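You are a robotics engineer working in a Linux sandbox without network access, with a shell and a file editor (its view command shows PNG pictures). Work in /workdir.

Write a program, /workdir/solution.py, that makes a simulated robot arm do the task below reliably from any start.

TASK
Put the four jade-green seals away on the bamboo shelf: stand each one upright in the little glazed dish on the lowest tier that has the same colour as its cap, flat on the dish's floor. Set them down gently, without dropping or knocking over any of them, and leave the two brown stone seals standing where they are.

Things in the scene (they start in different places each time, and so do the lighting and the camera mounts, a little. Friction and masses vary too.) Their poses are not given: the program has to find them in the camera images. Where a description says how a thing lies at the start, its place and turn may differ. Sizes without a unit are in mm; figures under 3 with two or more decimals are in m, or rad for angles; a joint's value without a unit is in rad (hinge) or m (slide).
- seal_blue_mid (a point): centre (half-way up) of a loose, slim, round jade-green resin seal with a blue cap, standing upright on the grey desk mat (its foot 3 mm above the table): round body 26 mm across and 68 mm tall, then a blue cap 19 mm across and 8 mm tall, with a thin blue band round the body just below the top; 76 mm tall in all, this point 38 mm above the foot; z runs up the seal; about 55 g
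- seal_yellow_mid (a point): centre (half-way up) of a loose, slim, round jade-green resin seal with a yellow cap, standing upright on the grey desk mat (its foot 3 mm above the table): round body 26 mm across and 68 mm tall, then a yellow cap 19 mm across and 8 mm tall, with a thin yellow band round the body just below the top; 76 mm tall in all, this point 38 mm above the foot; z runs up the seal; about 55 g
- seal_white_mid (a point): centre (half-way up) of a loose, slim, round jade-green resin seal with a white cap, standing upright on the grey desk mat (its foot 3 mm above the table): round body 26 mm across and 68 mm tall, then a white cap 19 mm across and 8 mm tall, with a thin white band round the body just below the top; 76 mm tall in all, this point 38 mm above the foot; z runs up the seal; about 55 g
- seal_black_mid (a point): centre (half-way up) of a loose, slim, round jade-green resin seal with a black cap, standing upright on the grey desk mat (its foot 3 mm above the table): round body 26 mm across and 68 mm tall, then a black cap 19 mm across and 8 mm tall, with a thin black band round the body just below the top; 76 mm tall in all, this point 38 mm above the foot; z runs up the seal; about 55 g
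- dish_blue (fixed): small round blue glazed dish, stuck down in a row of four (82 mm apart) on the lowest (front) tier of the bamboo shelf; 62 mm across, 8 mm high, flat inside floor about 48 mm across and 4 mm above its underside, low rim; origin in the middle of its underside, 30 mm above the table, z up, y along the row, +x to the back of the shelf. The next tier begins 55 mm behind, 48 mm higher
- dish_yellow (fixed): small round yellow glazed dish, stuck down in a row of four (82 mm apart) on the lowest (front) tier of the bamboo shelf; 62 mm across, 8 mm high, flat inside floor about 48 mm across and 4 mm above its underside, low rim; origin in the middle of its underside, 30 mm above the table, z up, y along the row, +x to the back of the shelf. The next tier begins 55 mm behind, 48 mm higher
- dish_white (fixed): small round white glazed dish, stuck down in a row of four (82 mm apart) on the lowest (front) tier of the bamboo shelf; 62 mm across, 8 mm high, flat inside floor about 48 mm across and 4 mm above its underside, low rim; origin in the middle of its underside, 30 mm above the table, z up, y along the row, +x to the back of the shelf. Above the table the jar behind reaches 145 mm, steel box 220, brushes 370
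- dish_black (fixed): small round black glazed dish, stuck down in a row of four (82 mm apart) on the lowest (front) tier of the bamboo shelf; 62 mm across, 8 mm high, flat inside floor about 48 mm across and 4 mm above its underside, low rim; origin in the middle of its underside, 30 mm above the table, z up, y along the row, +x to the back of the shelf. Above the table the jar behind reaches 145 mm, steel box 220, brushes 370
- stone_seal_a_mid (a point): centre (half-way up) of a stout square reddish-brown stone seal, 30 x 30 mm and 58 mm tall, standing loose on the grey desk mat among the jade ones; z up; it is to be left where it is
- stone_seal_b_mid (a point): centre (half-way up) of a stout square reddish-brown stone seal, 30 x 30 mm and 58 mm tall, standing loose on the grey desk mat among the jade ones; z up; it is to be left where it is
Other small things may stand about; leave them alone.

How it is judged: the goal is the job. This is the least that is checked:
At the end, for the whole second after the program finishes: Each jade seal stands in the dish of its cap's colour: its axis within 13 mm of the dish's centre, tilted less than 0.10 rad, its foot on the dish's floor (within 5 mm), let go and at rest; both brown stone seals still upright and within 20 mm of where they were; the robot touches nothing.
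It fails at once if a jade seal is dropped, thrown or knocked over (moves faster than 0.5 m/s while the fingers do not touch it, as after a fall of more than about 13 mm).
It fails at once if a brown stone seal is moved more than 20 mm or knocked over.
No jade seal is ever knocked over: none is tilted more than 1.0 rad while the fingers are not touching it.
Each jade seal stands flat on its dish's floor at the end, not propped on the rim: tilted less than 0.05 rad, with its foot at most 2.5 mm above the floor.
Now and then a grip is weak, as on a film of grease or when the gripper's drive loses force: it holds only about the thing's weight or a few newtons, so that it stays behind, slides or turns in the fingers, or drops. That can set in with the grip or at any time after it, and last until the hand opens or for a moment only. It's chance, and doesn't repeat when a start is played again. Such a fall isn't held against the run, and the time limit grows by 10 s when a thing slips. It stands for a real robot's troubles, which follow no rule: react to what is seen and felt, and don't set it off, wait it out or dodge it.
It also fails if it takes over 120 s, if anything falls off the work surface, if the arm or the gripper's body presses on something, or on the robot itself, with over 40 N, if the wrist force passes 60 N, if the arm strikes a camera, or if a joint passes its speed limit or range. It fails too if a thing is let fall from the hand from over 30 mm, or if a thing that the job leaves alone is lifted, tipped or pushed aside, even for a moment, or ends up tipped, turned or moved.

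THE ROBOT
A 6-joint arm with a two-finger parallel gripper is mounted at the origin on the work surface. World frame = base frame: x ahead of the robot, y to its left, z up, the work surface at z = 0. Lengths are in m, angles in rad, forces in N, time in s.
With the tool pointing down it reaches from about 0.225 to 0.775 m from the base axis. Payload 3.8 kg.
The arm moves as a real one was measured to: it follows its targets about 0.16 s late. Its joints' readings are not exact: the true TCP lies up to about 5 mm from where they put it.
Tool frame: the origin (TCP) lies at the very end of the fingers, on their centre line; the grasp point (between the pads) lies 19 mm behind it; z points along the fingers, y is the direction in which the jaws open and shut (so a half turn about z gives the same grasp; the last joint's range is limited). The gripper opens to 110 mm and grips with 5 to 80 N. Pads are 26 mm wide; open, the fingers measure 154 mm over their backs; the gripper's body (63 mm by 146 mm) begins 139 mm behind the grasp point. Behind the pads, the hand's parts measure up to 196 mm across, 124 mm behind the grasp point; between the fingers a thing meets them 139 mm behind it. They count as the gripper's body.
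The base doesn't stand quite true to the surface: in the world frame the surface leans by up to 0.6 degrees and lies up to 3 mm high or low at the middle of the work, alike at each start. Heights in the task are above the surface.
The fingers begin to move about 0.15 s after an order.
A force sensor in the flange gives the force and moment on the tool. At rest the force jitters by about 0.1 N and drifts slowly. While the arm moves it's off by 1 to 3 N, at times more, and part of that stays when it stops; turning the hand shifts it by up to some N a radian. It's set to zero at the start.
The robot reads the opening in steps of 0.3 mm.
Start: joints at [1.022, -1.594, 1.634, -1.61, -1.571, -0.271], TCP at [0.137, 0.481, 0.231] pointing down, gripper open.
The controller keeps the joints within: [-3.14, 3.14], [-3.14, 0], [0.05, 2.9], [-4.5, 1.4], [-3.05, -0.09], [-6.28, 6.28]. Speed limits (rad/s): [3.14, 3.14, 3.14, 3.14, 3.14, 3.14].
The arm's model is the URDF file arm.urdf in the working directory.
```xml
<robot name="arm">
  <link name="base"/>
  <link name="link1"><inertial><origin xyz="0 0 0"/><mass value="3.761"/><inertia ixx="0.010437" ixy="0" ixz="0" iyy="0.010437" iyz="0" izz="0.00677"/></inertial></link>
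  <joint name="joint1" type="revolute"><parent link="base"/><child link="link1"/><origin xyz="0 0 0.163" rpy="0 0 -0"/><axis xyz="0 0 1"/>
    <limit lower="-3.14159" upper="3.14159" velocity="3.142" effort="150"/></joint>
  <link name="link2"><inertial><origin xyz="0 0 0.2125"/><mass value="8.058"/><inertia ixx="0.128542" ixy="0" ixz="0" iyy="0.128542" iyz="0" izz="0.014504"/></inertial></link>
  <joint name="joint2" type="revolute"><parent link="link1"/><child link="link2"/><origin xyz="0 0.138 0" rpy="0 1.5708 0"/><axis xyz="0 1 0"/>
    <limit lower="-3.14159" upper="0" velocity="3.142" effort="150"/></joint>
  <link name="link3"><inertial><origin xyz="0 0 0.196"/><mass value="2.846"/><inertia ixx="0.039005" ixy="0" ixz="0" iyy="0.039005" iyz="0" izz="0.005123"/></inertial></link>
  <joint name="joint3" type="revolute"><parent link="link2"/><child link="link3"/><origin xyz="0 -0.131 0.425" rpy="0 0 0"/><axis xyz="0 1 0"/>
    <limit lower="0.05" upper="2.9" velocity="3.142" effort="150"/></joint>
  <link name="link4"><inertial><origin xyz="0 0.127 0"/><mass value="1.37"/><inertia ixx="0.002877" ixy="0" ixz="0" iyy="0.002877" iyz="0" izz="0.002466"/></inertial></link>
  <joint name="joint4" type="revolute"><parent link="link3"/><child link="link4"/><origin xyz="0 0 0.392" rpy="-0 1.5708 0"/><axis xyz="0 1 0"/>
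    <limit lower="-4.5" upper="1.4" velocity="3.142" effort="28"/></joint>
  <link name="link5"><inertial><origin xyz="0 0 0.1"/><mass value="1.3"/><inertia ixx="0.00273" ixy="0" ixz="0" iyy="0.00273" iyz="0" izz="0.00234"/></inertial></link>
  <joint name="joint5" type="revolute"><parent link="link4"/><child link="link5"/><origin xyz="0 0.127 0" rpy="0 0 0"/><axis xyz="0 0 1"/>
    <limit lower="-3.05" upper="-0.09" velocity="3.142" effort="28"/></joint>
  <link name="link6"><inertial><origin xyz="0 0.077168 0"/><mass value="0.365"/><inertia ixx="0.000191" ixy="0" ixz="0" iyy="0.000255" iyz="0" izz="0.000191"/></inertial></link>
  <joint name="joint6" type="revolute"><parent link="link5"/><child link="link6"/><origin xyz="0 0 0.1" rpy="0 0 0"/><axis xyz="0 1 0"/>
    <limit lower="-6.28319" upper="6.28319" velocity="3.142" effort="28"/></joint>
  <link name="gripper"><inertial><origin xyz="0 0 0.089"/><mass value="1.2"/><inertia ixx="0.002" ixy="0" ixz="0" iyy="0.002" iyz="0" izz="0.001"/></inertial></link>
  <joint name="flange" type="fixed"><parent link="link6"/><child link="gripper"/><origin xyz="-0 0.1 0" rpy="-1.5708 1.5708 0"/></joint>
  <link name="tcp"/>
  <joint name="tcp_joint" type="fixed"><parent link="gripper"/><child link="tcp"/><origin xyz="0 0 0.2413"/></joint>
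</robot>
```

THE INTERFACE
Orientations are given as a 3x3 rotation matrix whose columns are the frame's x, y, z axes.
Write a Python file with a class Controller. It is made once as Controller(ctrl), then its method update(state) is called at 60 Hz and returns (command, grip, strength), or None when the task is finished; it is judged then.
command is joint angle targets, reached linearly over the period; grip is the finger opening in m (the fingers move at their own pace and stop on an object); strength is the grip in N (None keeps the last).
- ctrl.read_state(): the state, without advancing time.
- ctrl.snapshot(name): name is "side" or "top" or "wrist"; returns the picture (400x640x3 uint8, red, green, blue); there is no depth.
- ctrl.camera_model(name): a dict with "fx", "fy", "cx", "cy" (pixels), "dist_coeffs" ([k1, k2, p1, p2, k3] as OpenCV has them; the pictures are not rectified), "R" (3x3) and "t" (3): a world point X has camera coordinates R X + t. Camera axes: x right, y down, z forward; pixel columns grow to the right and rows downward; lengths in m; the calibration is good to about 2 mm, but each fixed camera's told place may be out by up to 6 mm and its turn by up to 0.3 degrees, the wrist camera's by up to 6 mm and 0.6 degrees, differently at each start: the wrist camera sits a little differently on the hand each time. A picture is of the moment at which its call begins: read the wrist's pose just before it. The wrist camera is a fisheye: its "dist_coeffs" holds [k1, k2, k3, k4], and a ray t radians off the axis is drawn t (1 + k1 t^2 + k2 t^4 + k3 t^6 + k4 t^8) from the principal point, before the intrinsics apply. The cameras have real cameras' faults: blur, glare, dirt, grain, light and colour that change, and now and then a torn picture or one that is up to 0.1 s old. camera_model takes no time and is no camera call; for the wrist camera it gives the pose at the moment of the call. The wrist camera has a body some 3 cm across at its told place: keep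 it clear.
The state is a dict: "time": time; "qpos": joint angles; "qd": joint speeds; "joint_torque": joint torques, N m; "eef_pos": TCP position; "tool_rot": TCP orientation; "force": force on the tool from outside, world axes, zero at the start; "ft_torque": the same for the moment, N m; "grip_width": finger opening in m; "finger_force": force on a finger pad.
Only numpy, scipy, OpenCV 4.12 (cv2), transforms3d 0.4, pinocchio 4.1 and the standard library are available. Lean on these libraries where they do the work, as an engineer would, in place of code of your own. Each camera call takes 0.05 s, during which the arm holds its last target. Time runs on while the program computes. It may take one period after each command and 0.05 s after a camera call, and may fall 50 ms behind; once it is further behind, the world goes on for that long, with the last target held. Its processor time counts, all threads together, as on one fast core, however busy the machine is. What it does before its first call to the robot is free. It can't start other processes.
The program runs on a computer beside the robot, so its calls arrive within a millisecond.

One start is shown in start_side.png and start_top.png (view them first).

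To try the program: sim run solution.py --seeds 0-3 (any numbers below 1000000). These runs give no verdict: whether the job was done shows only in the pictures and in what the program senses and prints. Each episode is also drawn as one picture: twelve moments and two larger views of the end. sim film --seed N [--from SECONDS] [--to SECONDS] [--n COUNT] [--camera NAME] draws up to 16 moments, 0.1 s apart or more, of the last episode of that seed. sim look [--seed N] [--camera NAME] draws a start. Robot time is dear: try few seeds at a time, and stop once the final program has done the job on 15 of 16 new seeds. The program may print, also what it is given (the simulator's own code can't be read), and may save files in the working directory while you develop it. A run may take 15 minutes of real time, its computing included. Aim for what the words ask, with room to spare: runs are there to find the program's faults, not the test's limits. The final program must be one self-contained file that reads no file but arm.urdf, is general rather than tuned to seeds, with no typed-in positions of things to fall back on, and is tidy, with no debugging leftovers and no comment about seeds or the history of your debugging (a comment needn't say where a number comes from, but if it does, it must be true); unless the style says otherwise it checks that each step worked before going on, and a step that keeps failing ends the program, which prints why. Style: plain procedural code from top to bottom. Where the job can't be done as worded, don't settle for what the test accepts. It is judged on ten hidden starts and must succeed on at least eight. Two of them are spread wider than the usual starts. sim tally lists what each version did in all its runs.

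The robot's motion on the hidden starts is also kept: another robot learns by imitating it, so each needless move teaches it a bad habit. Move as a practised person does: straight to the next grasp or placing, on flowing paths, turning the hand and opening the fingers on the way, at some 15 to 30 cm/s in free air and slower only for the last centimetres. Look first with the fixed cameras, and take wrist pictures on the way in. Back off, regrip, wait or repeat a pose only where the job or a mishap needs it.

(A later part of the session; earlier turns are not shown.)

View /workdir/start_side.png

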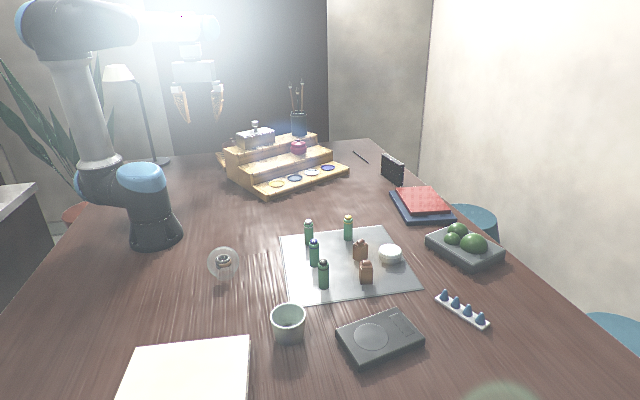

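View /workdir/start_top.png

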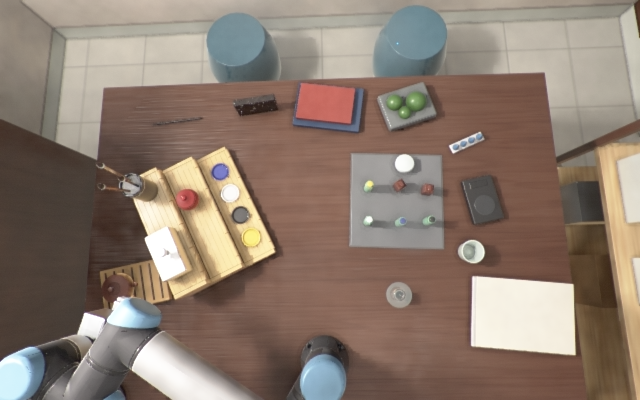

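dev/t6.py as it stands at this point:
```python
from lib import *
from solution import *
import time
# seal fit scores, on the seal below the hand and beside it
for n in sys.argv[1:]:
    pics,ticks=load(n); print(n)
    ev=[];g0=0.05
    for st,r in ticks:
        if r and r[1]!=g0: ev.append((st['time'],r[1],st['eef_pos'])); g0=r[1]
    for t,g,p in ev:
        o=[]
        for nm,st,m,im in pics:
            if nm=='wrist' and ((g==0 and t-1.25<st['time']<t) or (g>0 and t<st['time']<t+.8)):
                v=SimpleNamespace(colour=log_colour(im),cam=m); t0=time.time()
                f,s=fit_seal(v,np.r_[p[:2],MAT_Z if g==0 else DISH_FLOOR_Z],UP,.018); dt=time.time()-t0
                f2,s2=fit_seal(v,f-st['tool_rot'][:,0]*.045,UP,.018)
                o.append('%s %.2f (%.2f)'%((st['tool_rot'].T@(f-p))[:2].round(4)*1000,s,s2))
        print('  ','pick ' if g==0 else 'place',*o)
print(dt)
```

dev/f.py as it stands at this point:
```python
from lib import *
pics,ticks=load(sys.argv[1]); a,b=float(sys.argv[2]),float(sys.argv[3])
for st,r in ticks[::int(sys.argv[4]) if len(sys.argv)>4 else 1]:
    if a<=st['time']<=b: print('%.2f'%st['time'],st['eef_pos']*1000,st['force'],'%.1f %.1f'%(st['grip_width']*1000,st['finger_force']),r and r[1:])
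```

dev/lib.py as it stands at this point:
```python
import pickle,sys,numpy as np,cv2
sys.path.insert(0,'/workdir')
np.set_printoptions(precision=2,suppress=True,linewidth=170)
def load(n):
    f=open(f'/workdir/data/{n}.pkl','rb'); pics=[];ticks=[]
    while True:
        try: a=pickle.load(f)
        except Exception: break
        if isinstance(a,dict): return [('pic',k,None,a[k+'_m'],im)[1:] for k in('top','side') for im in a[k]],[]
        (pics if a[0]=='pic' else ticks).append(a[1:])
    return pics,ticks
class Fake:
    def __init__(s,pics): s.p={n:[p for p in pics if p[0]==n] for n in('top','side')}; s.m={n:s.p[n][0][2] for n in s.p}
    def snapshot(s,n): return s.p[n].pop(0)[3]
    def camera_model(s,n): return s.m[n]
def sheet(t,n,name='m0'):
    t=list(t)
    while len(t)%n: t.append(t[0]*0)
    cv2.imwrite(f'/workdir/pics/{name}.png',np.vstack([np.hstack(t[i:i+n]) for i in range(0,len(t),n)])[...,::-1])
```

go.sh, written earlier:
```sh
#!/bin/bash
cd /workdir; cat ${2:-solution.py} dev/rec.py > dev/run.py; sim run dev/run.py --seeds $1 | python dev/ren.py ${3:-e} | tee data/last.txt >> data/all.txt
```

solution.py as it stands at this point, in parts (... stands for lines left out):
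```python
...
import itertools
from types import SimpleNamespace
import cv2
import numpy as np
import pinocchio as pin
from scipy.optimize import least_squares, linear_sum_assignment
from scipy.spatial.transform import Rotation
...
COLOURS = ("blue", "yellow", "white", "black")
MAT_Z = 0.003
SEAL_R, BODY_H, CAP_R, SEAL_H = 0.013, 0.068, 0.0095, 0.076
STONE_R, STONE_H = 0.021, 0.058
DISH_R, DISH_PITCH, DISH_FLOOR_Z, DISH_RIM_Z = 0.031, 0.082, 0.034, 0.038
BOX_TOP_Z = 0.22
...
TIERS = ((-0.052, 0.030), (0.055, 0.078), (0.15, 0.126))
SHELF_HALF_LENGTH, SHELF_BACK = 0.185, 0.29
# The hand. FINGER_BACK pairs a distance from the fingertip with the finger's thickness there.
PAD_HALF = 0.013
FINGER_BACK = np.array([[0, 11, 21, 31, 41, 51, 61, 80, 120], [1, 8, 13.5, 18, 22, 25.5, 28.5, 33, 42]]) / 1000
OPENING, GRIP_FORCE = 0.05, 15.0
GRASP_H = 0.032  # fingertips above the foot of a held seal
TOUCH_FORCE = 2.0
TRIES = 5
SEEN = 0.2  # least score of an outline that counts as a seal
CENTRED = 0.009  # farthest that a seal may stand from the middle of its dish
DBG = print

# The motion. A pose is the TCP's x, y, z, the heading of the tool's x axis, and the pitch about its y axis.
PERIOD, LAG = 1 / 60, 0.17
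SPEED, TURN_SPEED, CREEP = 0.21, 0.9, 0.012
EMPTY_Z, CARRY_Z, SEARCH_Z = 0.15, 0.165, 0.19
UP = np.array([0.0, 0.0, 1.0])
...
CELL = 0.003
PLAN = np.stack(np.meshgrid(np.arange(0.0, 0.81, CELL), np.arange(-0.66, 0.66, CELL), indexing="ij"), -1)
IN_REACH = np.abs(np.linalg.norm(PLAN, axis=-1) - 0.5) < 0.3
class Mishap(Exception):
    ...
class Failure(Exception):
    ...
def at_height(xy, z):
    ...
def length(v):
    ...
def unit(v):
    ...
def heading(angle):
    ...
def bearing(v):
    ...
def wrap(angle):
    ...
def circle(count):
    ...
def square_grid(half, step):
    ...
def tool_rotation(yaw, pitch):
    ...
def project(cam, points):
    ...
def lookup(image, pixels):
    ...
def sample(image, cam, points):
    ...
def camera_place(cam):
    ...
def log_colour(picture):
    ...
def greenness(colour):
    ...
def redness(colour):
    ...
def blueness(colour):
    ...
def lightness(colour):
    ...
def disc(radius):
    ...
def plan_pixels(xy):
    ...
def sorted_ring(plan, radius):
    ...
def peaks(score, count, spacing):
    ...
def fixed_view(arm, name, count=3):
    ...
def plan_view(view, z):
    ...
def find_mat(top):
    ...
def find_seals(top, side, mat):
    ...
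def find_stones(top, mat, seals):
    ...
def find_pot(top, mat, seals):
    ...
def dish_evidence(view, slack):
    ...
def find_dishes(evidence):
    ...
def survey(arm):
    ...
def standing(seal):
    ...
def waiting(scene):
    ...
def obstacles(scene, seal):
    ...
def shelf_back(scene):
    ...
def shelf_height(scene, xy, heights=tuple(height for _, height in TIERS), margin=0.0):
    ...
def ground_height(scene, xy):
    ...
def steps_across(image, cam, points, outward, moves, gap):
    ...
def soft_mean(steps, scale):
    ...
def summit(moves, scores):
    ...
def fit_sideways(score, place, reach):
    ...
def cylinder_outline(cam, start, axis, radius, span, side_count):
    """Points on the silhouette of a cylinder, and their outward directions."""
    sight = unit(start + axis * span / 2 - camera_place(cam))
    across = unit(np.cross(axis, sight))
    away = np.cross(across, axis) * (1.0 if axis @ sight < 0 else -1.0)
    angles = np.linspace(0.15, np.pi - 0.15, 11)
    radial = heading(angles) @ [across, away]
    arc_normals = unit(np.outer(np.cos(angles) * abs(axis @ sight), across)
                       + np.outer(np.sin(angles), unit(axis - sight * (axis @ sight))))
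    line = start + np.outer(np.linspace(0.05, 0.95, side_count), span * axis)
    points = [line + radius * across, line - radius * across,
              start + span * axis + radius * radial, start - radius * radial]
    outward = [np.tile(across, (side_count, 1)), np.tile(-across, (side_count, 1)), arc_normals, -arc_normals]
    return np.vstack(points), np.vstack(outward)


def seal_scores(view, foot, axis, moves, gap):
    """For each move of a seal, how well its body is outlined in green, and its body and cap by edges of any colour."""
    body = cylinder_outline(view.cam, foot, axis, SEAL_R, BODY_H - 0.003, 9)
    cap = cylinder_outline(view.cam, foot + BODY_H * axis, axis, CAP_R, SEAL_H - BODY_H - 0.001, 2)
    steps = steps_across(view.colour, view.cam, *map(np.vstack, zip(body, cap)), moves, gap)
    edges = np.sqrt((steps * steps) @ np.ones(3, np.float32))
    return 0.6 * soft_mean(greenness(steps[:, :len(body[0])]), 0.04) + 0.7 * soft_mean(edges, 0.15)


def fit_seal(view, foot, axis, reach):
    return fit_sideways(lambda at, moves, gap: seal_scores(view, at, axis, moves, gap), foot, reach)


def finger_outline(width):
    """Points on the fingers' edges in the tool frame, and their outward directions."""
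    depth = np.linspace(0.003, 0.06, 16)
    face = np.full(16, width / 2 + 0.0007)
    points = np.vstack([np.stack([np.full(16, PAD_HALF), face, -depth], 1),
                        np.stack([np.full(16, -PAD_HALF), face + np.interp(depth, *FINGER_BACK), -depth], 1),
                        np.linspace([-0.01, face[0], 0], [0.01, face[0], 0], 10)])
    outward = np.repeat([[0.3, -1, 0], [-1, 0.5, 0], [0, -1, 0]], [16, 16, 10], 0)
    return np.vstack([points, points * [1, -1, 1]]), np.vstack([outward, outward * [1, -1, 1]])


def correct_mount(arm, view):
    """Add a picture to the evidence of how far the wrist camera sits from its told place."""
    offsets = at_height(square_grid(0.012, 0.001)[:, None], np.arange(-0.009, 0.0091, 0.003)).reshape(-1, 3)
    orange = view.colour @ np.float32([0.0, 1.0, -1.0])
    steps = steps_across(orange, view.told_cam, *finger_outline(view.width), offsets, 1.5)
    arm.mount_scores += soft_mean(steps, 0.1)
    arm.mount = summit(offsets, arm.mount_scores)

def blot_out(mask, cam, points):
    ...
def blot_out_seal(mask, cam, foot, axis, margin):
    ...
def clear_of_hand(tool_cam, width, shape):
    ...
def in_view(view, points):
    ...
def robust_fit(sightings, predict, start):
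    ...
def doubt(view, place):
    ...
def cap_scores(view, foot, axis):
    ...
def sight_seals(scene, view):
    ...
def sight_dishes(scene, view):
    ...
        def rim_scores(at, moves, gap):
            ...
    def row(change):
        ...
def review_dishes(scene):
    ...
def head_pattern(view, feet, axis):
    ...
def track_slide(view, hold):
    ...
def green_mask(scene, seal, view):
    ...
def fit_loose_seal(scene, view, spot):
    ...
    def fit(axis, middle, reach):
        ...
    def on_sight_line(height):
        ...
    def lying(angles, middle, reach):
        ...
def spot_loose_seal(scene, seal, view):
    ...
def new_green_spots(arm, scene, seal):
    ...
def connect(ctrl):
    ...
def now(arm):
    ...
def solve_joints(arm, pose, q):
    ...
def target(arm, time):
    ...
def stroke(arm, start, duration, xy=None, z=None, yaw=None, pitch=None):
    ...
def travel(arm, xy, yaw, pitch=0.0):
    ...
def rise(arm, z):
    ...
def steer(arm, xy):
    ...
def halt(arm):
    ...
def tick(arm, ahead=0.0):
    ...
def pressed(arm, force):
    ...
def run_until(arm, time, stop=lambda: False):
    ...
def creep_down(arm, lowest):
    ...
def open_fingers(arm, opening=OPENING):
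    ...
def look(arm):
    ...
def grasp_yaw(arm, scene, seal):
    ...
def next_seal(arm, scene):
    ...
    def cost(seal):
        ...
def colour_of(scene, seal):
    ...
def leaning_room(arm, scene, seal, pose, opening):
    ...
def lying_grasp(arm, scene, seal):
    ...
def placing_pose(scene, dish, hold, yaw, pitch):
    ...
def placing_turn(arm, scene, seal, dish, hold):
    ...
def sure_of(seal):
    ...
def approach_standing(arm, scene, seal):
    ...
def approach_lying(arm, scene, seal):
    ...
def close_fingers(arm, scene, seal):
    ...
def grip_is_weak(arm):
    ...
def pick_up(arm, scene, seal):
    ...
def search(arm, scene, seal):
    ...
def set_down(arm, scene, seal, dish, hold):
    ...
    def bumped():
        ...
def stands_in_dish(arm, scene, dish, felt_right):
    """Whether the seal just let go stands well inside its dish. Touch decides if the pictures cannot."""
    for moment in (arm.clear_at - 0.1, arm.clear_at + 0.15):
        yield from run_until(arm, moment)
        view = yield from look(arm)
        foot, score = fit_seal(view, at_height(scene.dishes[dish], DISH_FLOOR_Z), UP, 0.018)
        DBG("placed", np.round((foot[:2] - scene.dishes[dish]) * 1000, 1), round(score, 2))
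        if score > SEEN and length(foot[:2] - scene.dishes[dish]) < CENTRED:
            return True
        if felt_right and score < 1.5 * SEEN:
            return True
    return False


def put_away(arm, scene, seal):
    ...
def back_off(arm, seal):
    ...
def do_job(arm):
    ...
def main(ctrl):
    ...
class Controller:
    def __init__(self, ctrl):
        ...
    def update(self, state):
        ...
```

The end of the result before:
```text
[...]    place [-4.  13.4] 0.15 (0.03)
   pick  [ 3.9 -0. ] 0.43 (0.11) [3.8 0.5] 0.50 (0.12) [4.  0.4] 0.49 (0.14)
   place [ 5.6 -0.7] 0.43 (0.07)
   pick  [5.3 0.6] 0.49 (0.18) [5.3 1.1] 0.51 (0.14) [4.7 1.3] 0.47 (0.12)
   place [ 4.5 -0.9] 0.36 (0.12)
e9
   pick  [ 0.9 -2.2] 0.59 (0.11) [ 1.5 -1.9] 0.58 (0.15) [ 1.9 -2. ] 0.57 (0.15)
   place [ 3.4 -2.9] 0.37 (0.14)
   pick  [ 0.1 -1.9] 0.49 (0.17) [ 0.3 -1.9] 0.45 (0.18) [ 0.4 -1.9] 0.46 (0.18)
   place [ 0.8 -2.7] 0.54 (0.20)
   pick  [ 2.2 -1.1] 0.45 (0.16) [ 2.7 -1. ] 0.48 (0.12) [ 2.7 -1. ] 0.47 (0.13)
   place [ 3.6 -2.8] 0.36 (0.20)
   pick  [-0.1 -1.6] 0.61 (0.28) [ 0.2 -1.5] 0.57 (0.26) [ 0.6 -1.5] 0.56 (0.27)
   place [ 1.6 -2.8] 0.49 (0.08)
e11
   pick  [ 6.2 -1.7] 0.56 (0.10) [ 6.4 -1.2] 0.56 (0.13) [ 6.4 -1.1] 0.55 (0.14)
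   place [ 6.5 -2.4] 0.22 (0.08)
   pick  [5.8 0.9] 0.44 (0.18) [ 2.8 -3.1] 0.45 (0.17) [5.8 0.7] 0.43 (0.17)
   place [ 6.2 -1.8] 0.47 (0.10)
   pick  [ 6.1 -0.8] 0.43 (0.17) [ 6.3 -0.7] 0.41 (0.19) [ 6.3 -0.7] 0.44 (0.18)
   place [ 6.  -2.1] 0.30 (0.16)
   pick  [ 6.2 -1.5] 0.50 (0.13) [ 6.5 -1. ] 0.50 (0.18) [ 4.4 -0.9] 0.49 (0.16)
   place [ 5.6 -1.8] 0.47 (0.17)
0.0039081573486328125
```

```bash
cd /workdir; python - <<'E'
s=open('/workdir/solution.py').read()
a=s.index("    edges = np.sqrt((steps");b=s.index("def fit_seal(")
s=s[:a]+'''    green, edges = -redness(steps), np.sqrt((steps * steps) @ np.ones(3, np.float32))
    contrast = np.clip(np.percentile(edges.ravel()[::7], 95), 0.1, 0.4)
    return (0.45 * soft_mean(green[:, :len(body[0])], contrast / 8) - 0.2 * soft_mean(green[:, -11:], contrast / 8)
            + 0.7 * soft_mean(edges, contrast / 2))


'''+s[b:]
open('/workdir/solution.py','w').write(s)
E
python dev/t6.py e0 e2 e9 e11 e5
```

```text
e0
   pick  [ 3.2 -5.8] 0.27 (0.16) [ 6. -1.] 0.27 (0.13) [ 8.  -0.2] 0.27 (0.10)
   place [ 8.4 -1.2] 0.41 (0.14)
   pick  [ 7.3 -0.4] 0.26 (0.10) [ 6.  -1.2] 0.34 (0.14) [ 7.5 -0.7] 0.29 (0.15)
   place [10.1 -2. ] 0.26 (0.06)
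   pick  [3.6 0.7] 0.16 (0.20) [4.  0.5] 0.29 (0.08) [3.9 0.3] 0.20 (0.15)
   place [ 4.6 -1.3] 0.31 (0.17)
e2
   pick  [4.5 0.2] 0.60 (0.04) [ 0.1 -2.8] 0.58 (0.02) [5.  0.8] 0.39 (0.14)
   place [-2.1 12.8] 0.14 (0.06)
   pick  [ 5.6 -0.6] 0.46 (0.24) [ 3.  -9.2] 0.49 (0.10) [5.8 0.3] 0.48 (0.13)
   place [10.7 14.4] 0.14 (0.13)
   pick  [ 4.4 -0.3] 0.44 (0.15) [4.3 0.3] 0.50 (0.13) [4.5 0.3] 0.50 (0.14)
   place [ 6.1 -0.8] 0.41 (0.09)
   pick  [5.  0.7] 0.54 (0.21) [5.  1.1] 0.51 (0.16) [4.5 1.3] 0.48 (0.13)
   place [ 4.8 -1.1] 0.29 (0.11)
e9
   pick  [ 1.4 -2.5] 0.57 (0.18) [ 2.  -2.2] 0.53 (0.17) [ 2.1 -2.2] 0.52 (0.19)
   place [ 3.2 -2.9] 0.50 (0.11)
   pick  [ 0.2 -2. ] 0.49 (0.08) [ 0.4 -1.9] 0.47 (0.10) [ 0.6 -2.1] 0.48 (0.08)
   place [ 1.4 -2.8] 0.46 (0.09)
   pick  [ 2.2 -1.2] 0.46 (0.28) [ 2.6 -0.9] 0.48 (0.18) [ 2.7 -1. ] 0.48 (0.10)
   place [ 3.8 -2.9] 0.44 (0.14)
   pick  [ 0.2 -1.8] 0.60 (0.11) [ 0.5 -1.6] 0.59 (0.09) [ 0.9 -1.6] 0.59 (0.10)
   place [ 2.  -2.8] 0.52 (0.10)
e11
   pick  [ 6.7 -2. ] 0.53 (0.15) [ 6.9 -1.3] 0.53 (0.17) [ 6.8 -1.3] 0.54 (0.13)
   place [ 6.7 -2. ] 0.47 (0.13)
   pick  [6.4 0.5] 0.42 (0.12) [ 3.6 -3.4] 0.41 (0.07) [6.7 0.6] 0.41 (0.10)
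   place [ 6.6 -1.9] 0.49 (0.11)
   pick  [ 5.9 -0.7] 0.47 (0.09) [ 6.1 -0.6] 0.46 (0.10) [ 6.3 -0.6] 0.51 (0.10)
   place [ 6.1 -2. ] 0.39 (0.11)
   pick  [ 6.  -1.2] 0.54 (0.07) [ 6.3 -1. ] 0.54 (0.09) [ 4.4 -0.9] 0.53 (0.08)
   place [ 6.1 -2.1] 0.35 (0.11)
e5
   pick  [-3.7 -1.1] 0.67 (0.08) [-3.3 -0.9] 0.69 (0.21) [-3.3 -0.9] 0.69 (0.15)
   place [-2.6 -1.2] 0.56 (0.17)
   pick  [-3.  -0.4] 0.62 (0.10) [-3.1 -0.5] 0.64 (0.15) [-2.9 -0.7] 0.64 (0.09)
   place [-0.8 -1.7] 0.57 (0.15)
   pick  [-1.3 -4.8] 0.60 (0.17) [-1.8 -1.3] 0.60 (0.18) [-2.4  0.8] 0.58 (0.17)
   place [ 2.5 -2.3] 0.54 (0.07)
   pick  [-3.5 -0.3] 0.57 (0.11) [-3.5 -0.2] 0.59 (0.20) [-3.5 -0.2] 0.58 (0.19)
   place [-3.2 -1.1] 0.44 (0.18)
0.007931232452392578
```

```bash
cd /workdir; python - <<'E'
s=open('/workdir/solution.py').read()
a=s.index("def seal_scores(");b=s.index("def finger_outline(")
s=s[:a]+'''def fit_seal(view, foot, axis, reach):
    """Foot and score of the seal whose body is best outlined in green, and whose body and cap by edges of any colour."""
    patch = sample(view.colour, view.cam, foot + axis * BODY_H / 2 + at_height(square_grid(0.03, 0.003), 0.0))
    contrast = np.clip(2.5 * patch.std(0).mean(), 0.08, 0.4)

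    def scores(at, moves, gap):
        body = cylinder_outline(view.cam, at, axis, SEAL_R, BODY_H - 0.003, 9)
        cap = cylinder_outline(view.cam, at + BODY_H * axis, axis, CAP_R, SEAL_H - BODY_H - 0.001, 2)
        steps = steps_across(view.colour, view.cam, *map(np.vstack, zip(body, cap)), moves, gap)
        green, edges = -redness(steps), np.sqrt((steps * steps) @ np.ones(3, np.float32))
        body_edge, cap_base = green[:, :len(body[0])], green[:, -ARC_POINTS:]
        return (0.5 * soft_mean(body_edge, contrast / 8) - 0.12 * soft_mean(cap_base, contrast / 8)
                + 0.8 * soft_mean(edges, contrast / 2))

    return fit_sideways(scores, foot, reach)


'''+s[b:]
s=s.replace("np.pi - 0.15, 11)","np.pi - 0.15, ARC_POINTS)").replace("SEEN = 0.2 ","ARC_POINTS = 11\nSEEN = 0.17 ").replace("score < 1.5 * SEEN","score < 2 * SEEN")
open('/workdir/solution.py','w').write(s)
E
python dev/t6.py e0 e2 e9; dev/go.sh 0,1,6,13; grep -v -E "^    (seal|dish|slide 0)" data/last.txt
```

```text
e0
   pick  [ 3.2 -5.8] 0.34 (0.18) [ 5.9 -0.9] 0.35 (0.21) [ 8.  -0.3] 0.34 (0.16)
   place [ 8.4 -1.2] 0.38 (0.06)
   pick  [ 7.4 -0.4] 0.35 (0.20) [ 6.  -1.3] 0.40 (0.20) [ 7.6 -0.7] 0.37 (0.17)
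   place [10.3 -2.1] 0.26 (0.13)
   pick  [3.6 0.7] 0.32 (0.21) [3.9 0.4] 0.43 (0.18) [3.9 0.2] 0.34 (0.17)
   place [ 4.5 -1.2] 0.30 (0.20)
e2
   pick  [4.5 0.2] 0.63 (0.08) [ 0.1 -2.8] 0.64 (0.07) [5.  0.8] 0.49 (0.12)
   place [-1.5 13.1] 0.16 (0.09)
   pick  [ 5.7 -0.7] 0.54 (0.22) [ 3.1 -9.3] 0.58 (0.18) [5.8 0.2] 0.57 (0.12)
   place [10.9 14.4] 0.16 (0.11)
   pick  [ 4.2 -0.2] 0.52 (0.14) [4.  0.4] 0.61 (0.16) [4.2 0.4] 0.61 (0.20)
   place [ 5.9 -0.8] 0.42 (0.09)
   pick  [4.8 0.7] 0.66 (0.25) [4.8 1.2] 0.65 (0.18) [4.3 1.4] 0.62 (0.18)
   place [ 4.7 -1. ] 0.30 (0.11)
e9
   pick  [ 1.5 -2.6] 0.60 (0.13) [ 2.  -2.2] 0.53 (0.15) [ 2.1 -2.1] 0.51 (0.17)
   place [ 3.2 -2.8] 0.48 (0.12)
   pick  [-0.2 -1.9] 0.53 (0.23) [-0.1 -1.9] 0.50 (0.25) [ 0.2 -2. ] 0.51 (0.24)
   place [ 1.3 -2.8] 0.47 (0.10)
   pick  [ 2.2 -1.2] 0.53 (0.21) [ 2.6 -1. ] 0.54 (0.16) [ 2.7 -1. ] 0.51 (0.15)
   place [ 3.8 -2.9] 0.43 (0.15)
   pick  [ 0.1 -1.7] 0.65 (0.33) [ 0.4 -1.5] 0.61 (0.31) [ 0.8 -1.6] 0.61 (0.31)
   place [ 1.8 -2.8] 0.53 (0.10)
0.004391908645629883
seed 0: ran (30.69 s, 0.16 s of it while the program computed)
  peaks (forces smoothed over 0.04 s; joint_speed as a share of its limit): {'wrist_N': 9.86, 'joint_speed': 0.29}
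  printed:
    colour yellow [-0.37  0.13  0.11 -0.61] [0.    0.    0.032] [ 0.0063 -0.001  -0.0005]
    touch True 7.39 0.7 0.0
    placed [-0.4 -0.5] 0.4
    8.0 s: the yellow seal stands in its dish
    colour white [-0.12 -0.24  0.46 -0.59] [0.    0.    0.032] [ 0.0063 -0.001  -0.0005]
    touch True 13.36 0.1 0.0
    placed [-13.5  16.9] 0.29
    14.0 s: the white seal stands in its dish
    slide 1 0.95 0.95
    colour blue [ 0.66 -0.97 -0.94 -0.57] [0.    0.    0.032] [ 0.0063 -0.001  -0.0005]
    slide 1 0.92 0.92
    touch True 20.43 0.1 0.0
    placed [-0.7 -0.5] 0.32
    21.1 s: the blue seal stands in its dish
    colour black [-0.39 -0.14 -0.6   0.35] [0.    0.    0.032] [ 0.0063 -0.001  -0.0005]
    touch True 28.24 0.1 0.0
    placed [-1.7 -0.2] 0.39
    28.9 s: the black seal stands in its dish
seed 1: ran (38.53 s, 0.47 s of it while the program computed)
  peaks (forces smoothed over 0.04 s; joint_speed as a share of its limit): {'wrist_N': 9.09, 'joint_speed': 0.38}
  printed:
    colour blue [ 0.78 -0.78 -0.78 -0.77] [0.    0.    0.032] [ 0.0038  0.0056 -0.0041]
    touch True 10.07 1.0 0.0
    placed [-1.3 -1.3] 0.49
    10.7 s: the blue seal stands in its dish
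    colour white [-0.17 -0.19  0.7  -1.09] [0.    0.    0.032] [ 0.0038  0.0056 -0.0041]
    touch True 17.3 -0.1 0.0
    placed [-1.8 -3.3] 0.45
    17.9 s: the white seal stands in its dish
    colour black [-0.17 -0.12 -0.84  0.8 ] [0.    0.    0.032] [ 0.0038  0.0056 -0.0041]
    touch True 26.35 0.5 0.0
    placed [-0.2 -1.2] 0.59
    27.0 s: the black seal stands in its dish
    colour yellow [-1.66  1.66 -1.65 -1.66] [-0.     0.     0.032] [ 0.0038  0.0056 -0.0041]
    touch True 36.08 -0.5 0.0
    placed [-0.2 -1.4] 0.52
    36.7 s: the yellow seal stands in its dish
seed 6: ran (39.45 s, 0.23 s of it while the program computed)
  peaks (forces smoothed over 0.04 s; joint_speed as a share of its limit): {'wrist_N': 9.95, 'joint_speed': 0.29}
  printed:
    colour black [-0.13 -0.11 -0.57  0.52] [-0.     0.     0.032] [ 0.003  -0.0014 -0.0031]
    touch True 9.43 1.4 0.0
    placed [-0.1 -0.6] 0.39
    10.1 s: the black seal stands in its dish
    colour yellow [-1.22  1.21 -0.81 -1.22] [0.    0.    0.032] [ 0.003  -0.0014 -0.0031]
    slide 1 0.93 0.93
    touch True 17.52 0.1 0.0
    placed [-2.6 -0.9] 0.41
    18.2 s: the yellow seal stands in its dish
    colour blue [ 1.   -1.   -1.   -0.94] [0.    0.    0.032] [ 0.003  -0.0014 -0.0031]
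    slide 1 0.9 0.9
    touch True 27.38 -0.2 0.0
    placed [-3. -1.] 0.37
    28.0 s: the blue seal stands in its dish
    colour white [-0.35 -0.24  1.07 -1.54] [0.    0.    0.032] [ 0.003  -0.0014 -0.0031]
    touch True 37.0 0.1 0.0
    placed [-0.8 -1. ] 0.32
    37.6 s: the white seal stands in its dish
seed 13: ran (36.29 s, 0.34 s of it while the program computed)
  peaks (forces smoothed over 0.04 s; joint_speed as a share of its limit): {'wrist_N': 20.23, 'joint_speed': 0.31}
  printed:
    colour black [-0.1  -0.13 -0.69  0.68] [-0.     0.     0.032] [ 0.0031 -0.0032  0.0004]
    touch True 9.47 -4.7 0.0
    placed [-4.  -0.6] 0.49
    10.1 s: the black seal stands in its dish
    colour white [-0.22 -0.2   0.82 -1.2 ] [-0.     0.     0.032] [ 0.0031 -0.0032  0.0004]
    slide -1 0.88 0.88
    slide -1 0.88 0.88
    touch True 16.26 5.2 0.0
    placed [-2.4 -0.6] 0.51
    16.9 s: the white seal stands in its dish
    colour yellow [-0.56  0.51 -0.34 -0.6 ] [0.    0.    0.032] [ 0.0031 -0.0032  0.0004]
    slide -1 0.87 0.86
    slide -1 0.84 0.83
    slide -1 0.83 0.82
    slide -1 0.82 0.81
    touch True 24.38 5.1 0.0
    placed [-2.5 -0.2] 0.47
    25.0 s: the yellow seal stands in its dish
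    colour blue [ 1.27 -1.27 -1.27 -1.2 ] [0.    0.    0.032] [ 0.0031 -0.0032  0.0004]
    touch True 33.84 5.0 0.0
    placed [-4.1 -1.1] 0.38
    34.5 s: the blue seal stands in its dish
seed 0 drawn, picture: /workdir/pics/film_40_0.png
seed 1 drawn, picture: /workdir/pics/film_40_1.png
seed 6 drawn, picture: /workdir/pics/film_40_6.png
seed 13 drawn, picture: /workdir/pics/film_40_13.png
4 run
```

```bash
cd /workdir; python dev/f.py e13 8.5 9.7 4; grep -A48 "seed 13: ran" data/last.txt | tail -34; cat > dev/shelf.py <<'E'
from lib import *
from solution import *
out=[]
for n in ('s3','s4','s10'):
    pics,_=load(n); sc=survey(SimpleNamespace(ctrl=Fake(pics))); b=shelf_back(sc); a=np.array([b[1],-b[0]]); c=sc.dishes.mean(0)
    row=[]
    for k in (0,3):
        im=cv2.resize(pics[k][3],None,fx=3,fy=3,interpolation=cv2.INTER_CUBIC); fr=[f for f,_ in TIERS]+[SHELF_BACK]
        for i,(f,h) in enumerate(TIERS):
            P=np.array([np.r_[c+b*d+a*s*SHELF_HALF_LENGTH,h] for d,s in((f,1),(f,-1),(fr[i+1],-1),(fr[i+1],1))])
            cv2.polylines(im,[np.int32(project(pics[k][2],P)*3+1)],True,(0,255,0),1)
        cv2.circle(im,tuple(np.int32(project(pics[k][2],np.r_[sc.things[2,:2],.03])*3)),30,(255,0,0),1)
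        row.append(im[330:900,300:1350] if k==0 else im[250:820,600:1250])
    out.append(np.hstack(row))
sheet(out,1)
E
python dev/shelf.py
```

View /workdir/pics/m0.png

```text
8.54 [512.09 180.93  74.87] [ 4.37  3.88 -0.51] 23.4 15.0 (0.0, 15.0)
8.61 [512.11 180.76  72.72] [ 4.04  4.13 -0.62] 23.4 15.0 (0.0, 15.0)
8.68 [512.09 180.68  71.25] [4.5  3.66 0.09] 23.4 15.0 (0.0, 15.0)
8.74 [512.11 180.65  70.18] [4.31 3.22 0.39] 23.4 15.0 (0.0, 15.0)
8.81 [512.12 180.63  69.26] [ 3.85  3.88 -0.28] 23.4 15.0 (0.0, 15.0)
8.88 [512.13 180.63  68.42] [3.93 3.8  0.12] 23.9 8.0 (0.0, 15.0)
8.94 [512.15 180.62  67.61] [4.   3.65 0.37] 24.7 2.8 (0.0, 15.0)
9.01 [512.18 180.62  66.84] [4.55 3.55 0.71] 24.7 2.6 (0.0, 15.0)
9.07 [512.18 180.62  66.03] [4.79 3.96 0.7 ] 24.7 2.5 (0.0, 15.0)
9.14 [512.18 180.62  65.24] [4.27 3.39 0.88] 24.7 2.5 (0.0, 15.0)
9.21 [512.18 180.62  64.44] [4.37 3.52 0.58] 24.7 2.5 (0.0, 15.0)
9.28 [512.18 180.62  63.63] [4.02 3.6  0.1 ] 24.7 2.5 (0.0, 15.0)
9.34 [512.18 180.61  62.83] [3.87 3.43 0.05] 24.7 2.5 (0.0, 15.0)
9.41 [512.18 180.61  62.03] [ 4.01  3.92 -0.06] 24.7 2.5 (0.0, 15.0)
9.47 [512.22 180.61  61.27] [3.51 3.29 5.93] 23.1 15.0 (0.05, 15.0)
9.54 [512.51 180.59  61.09] [ 1.78  2.54 10.37] 23.1 15.0 (0.05, 15.0)
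9.61 [512.44 180.59  61.28] [2.89 3.17 5.64] 23.1 15.0 (0.05, 15.0)
9.68 [512.3  180.62  61.28] [4.29 3.76 0.2 ] 32.3 0.0 (0.05, 15.0)
    dish 2 48 [ 1.6 -8.4] 0.53 0.22
    dish 3 32 [28.2 -5.6] 0.56 0.22
    slide 0 1.0 1.0
    colour black [-0.1  -0.13 -0.69  0.68] [-0.     0.     0.032] [ 0.0031 -0.0032  0.0004]
    slide 0 0.97 0.97
    dish 0 48 [-1.1 19.7] 0.81 0.3
    dish 1 27 [ 0.1 19.7] 0.59 0.3
    dish 2 28 [-2.9 16.8] 0.73 0.3
    dish 3 48 [-2.6 15. ] 0.85 0.3
    slide 0 0.96 0.96
    dish 0 48 [-0.9 -8. ] 0.71 0.22
    dish 1 30 [  0.7 -10. ] 0.74 0.22
    dish 3 48 [ -3.7 -10. ] 0.91 0.22
    slide 0 0.96 0.96
    dish 0 48 [-0.7 -3.7] 0.73 0.06
    dish 1 27 [ 0.5 -4.5] 0.67 0.06
    dish 3 34 [-2.9 -5.9] 0.87 0.06
    slide 0 0.96 0.96
    dish 0 48 [ 0.2 -0.1] 0.75 0.04
    dish 1 24 [4.9 3.7] 0.64 0.04
    dish 3 29 [-2.2 -1.9] 0.83 0.04
    touch True 9.47 -4.7 0.0
    placed [-4.  -0.6] 0.49
    10.1 s: the black seal stands in its dish
    seal [-3.2  0.8] 0.64 0.28
    seal [-4.3  3.5] 0.61 0.18
    seal [-2.1  0.1] 0.63 0.08
    seal [-2.7  3.2] 0.57 0.03
    slide 0 0.99 0.99
    colour white [-0.22 -0.2   0.82 -1.2 ] [-0.     0.     0.032] [ 0.0031 -0.0032  0.0004]
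    slide 0 0.94 0.94
    dish 0 48 [-11.6  -4.7] 0.14 0.3
    dish 2 48 [-10.5  15.9] 0.17 0.3
    slide 0 0.9 0.9
```

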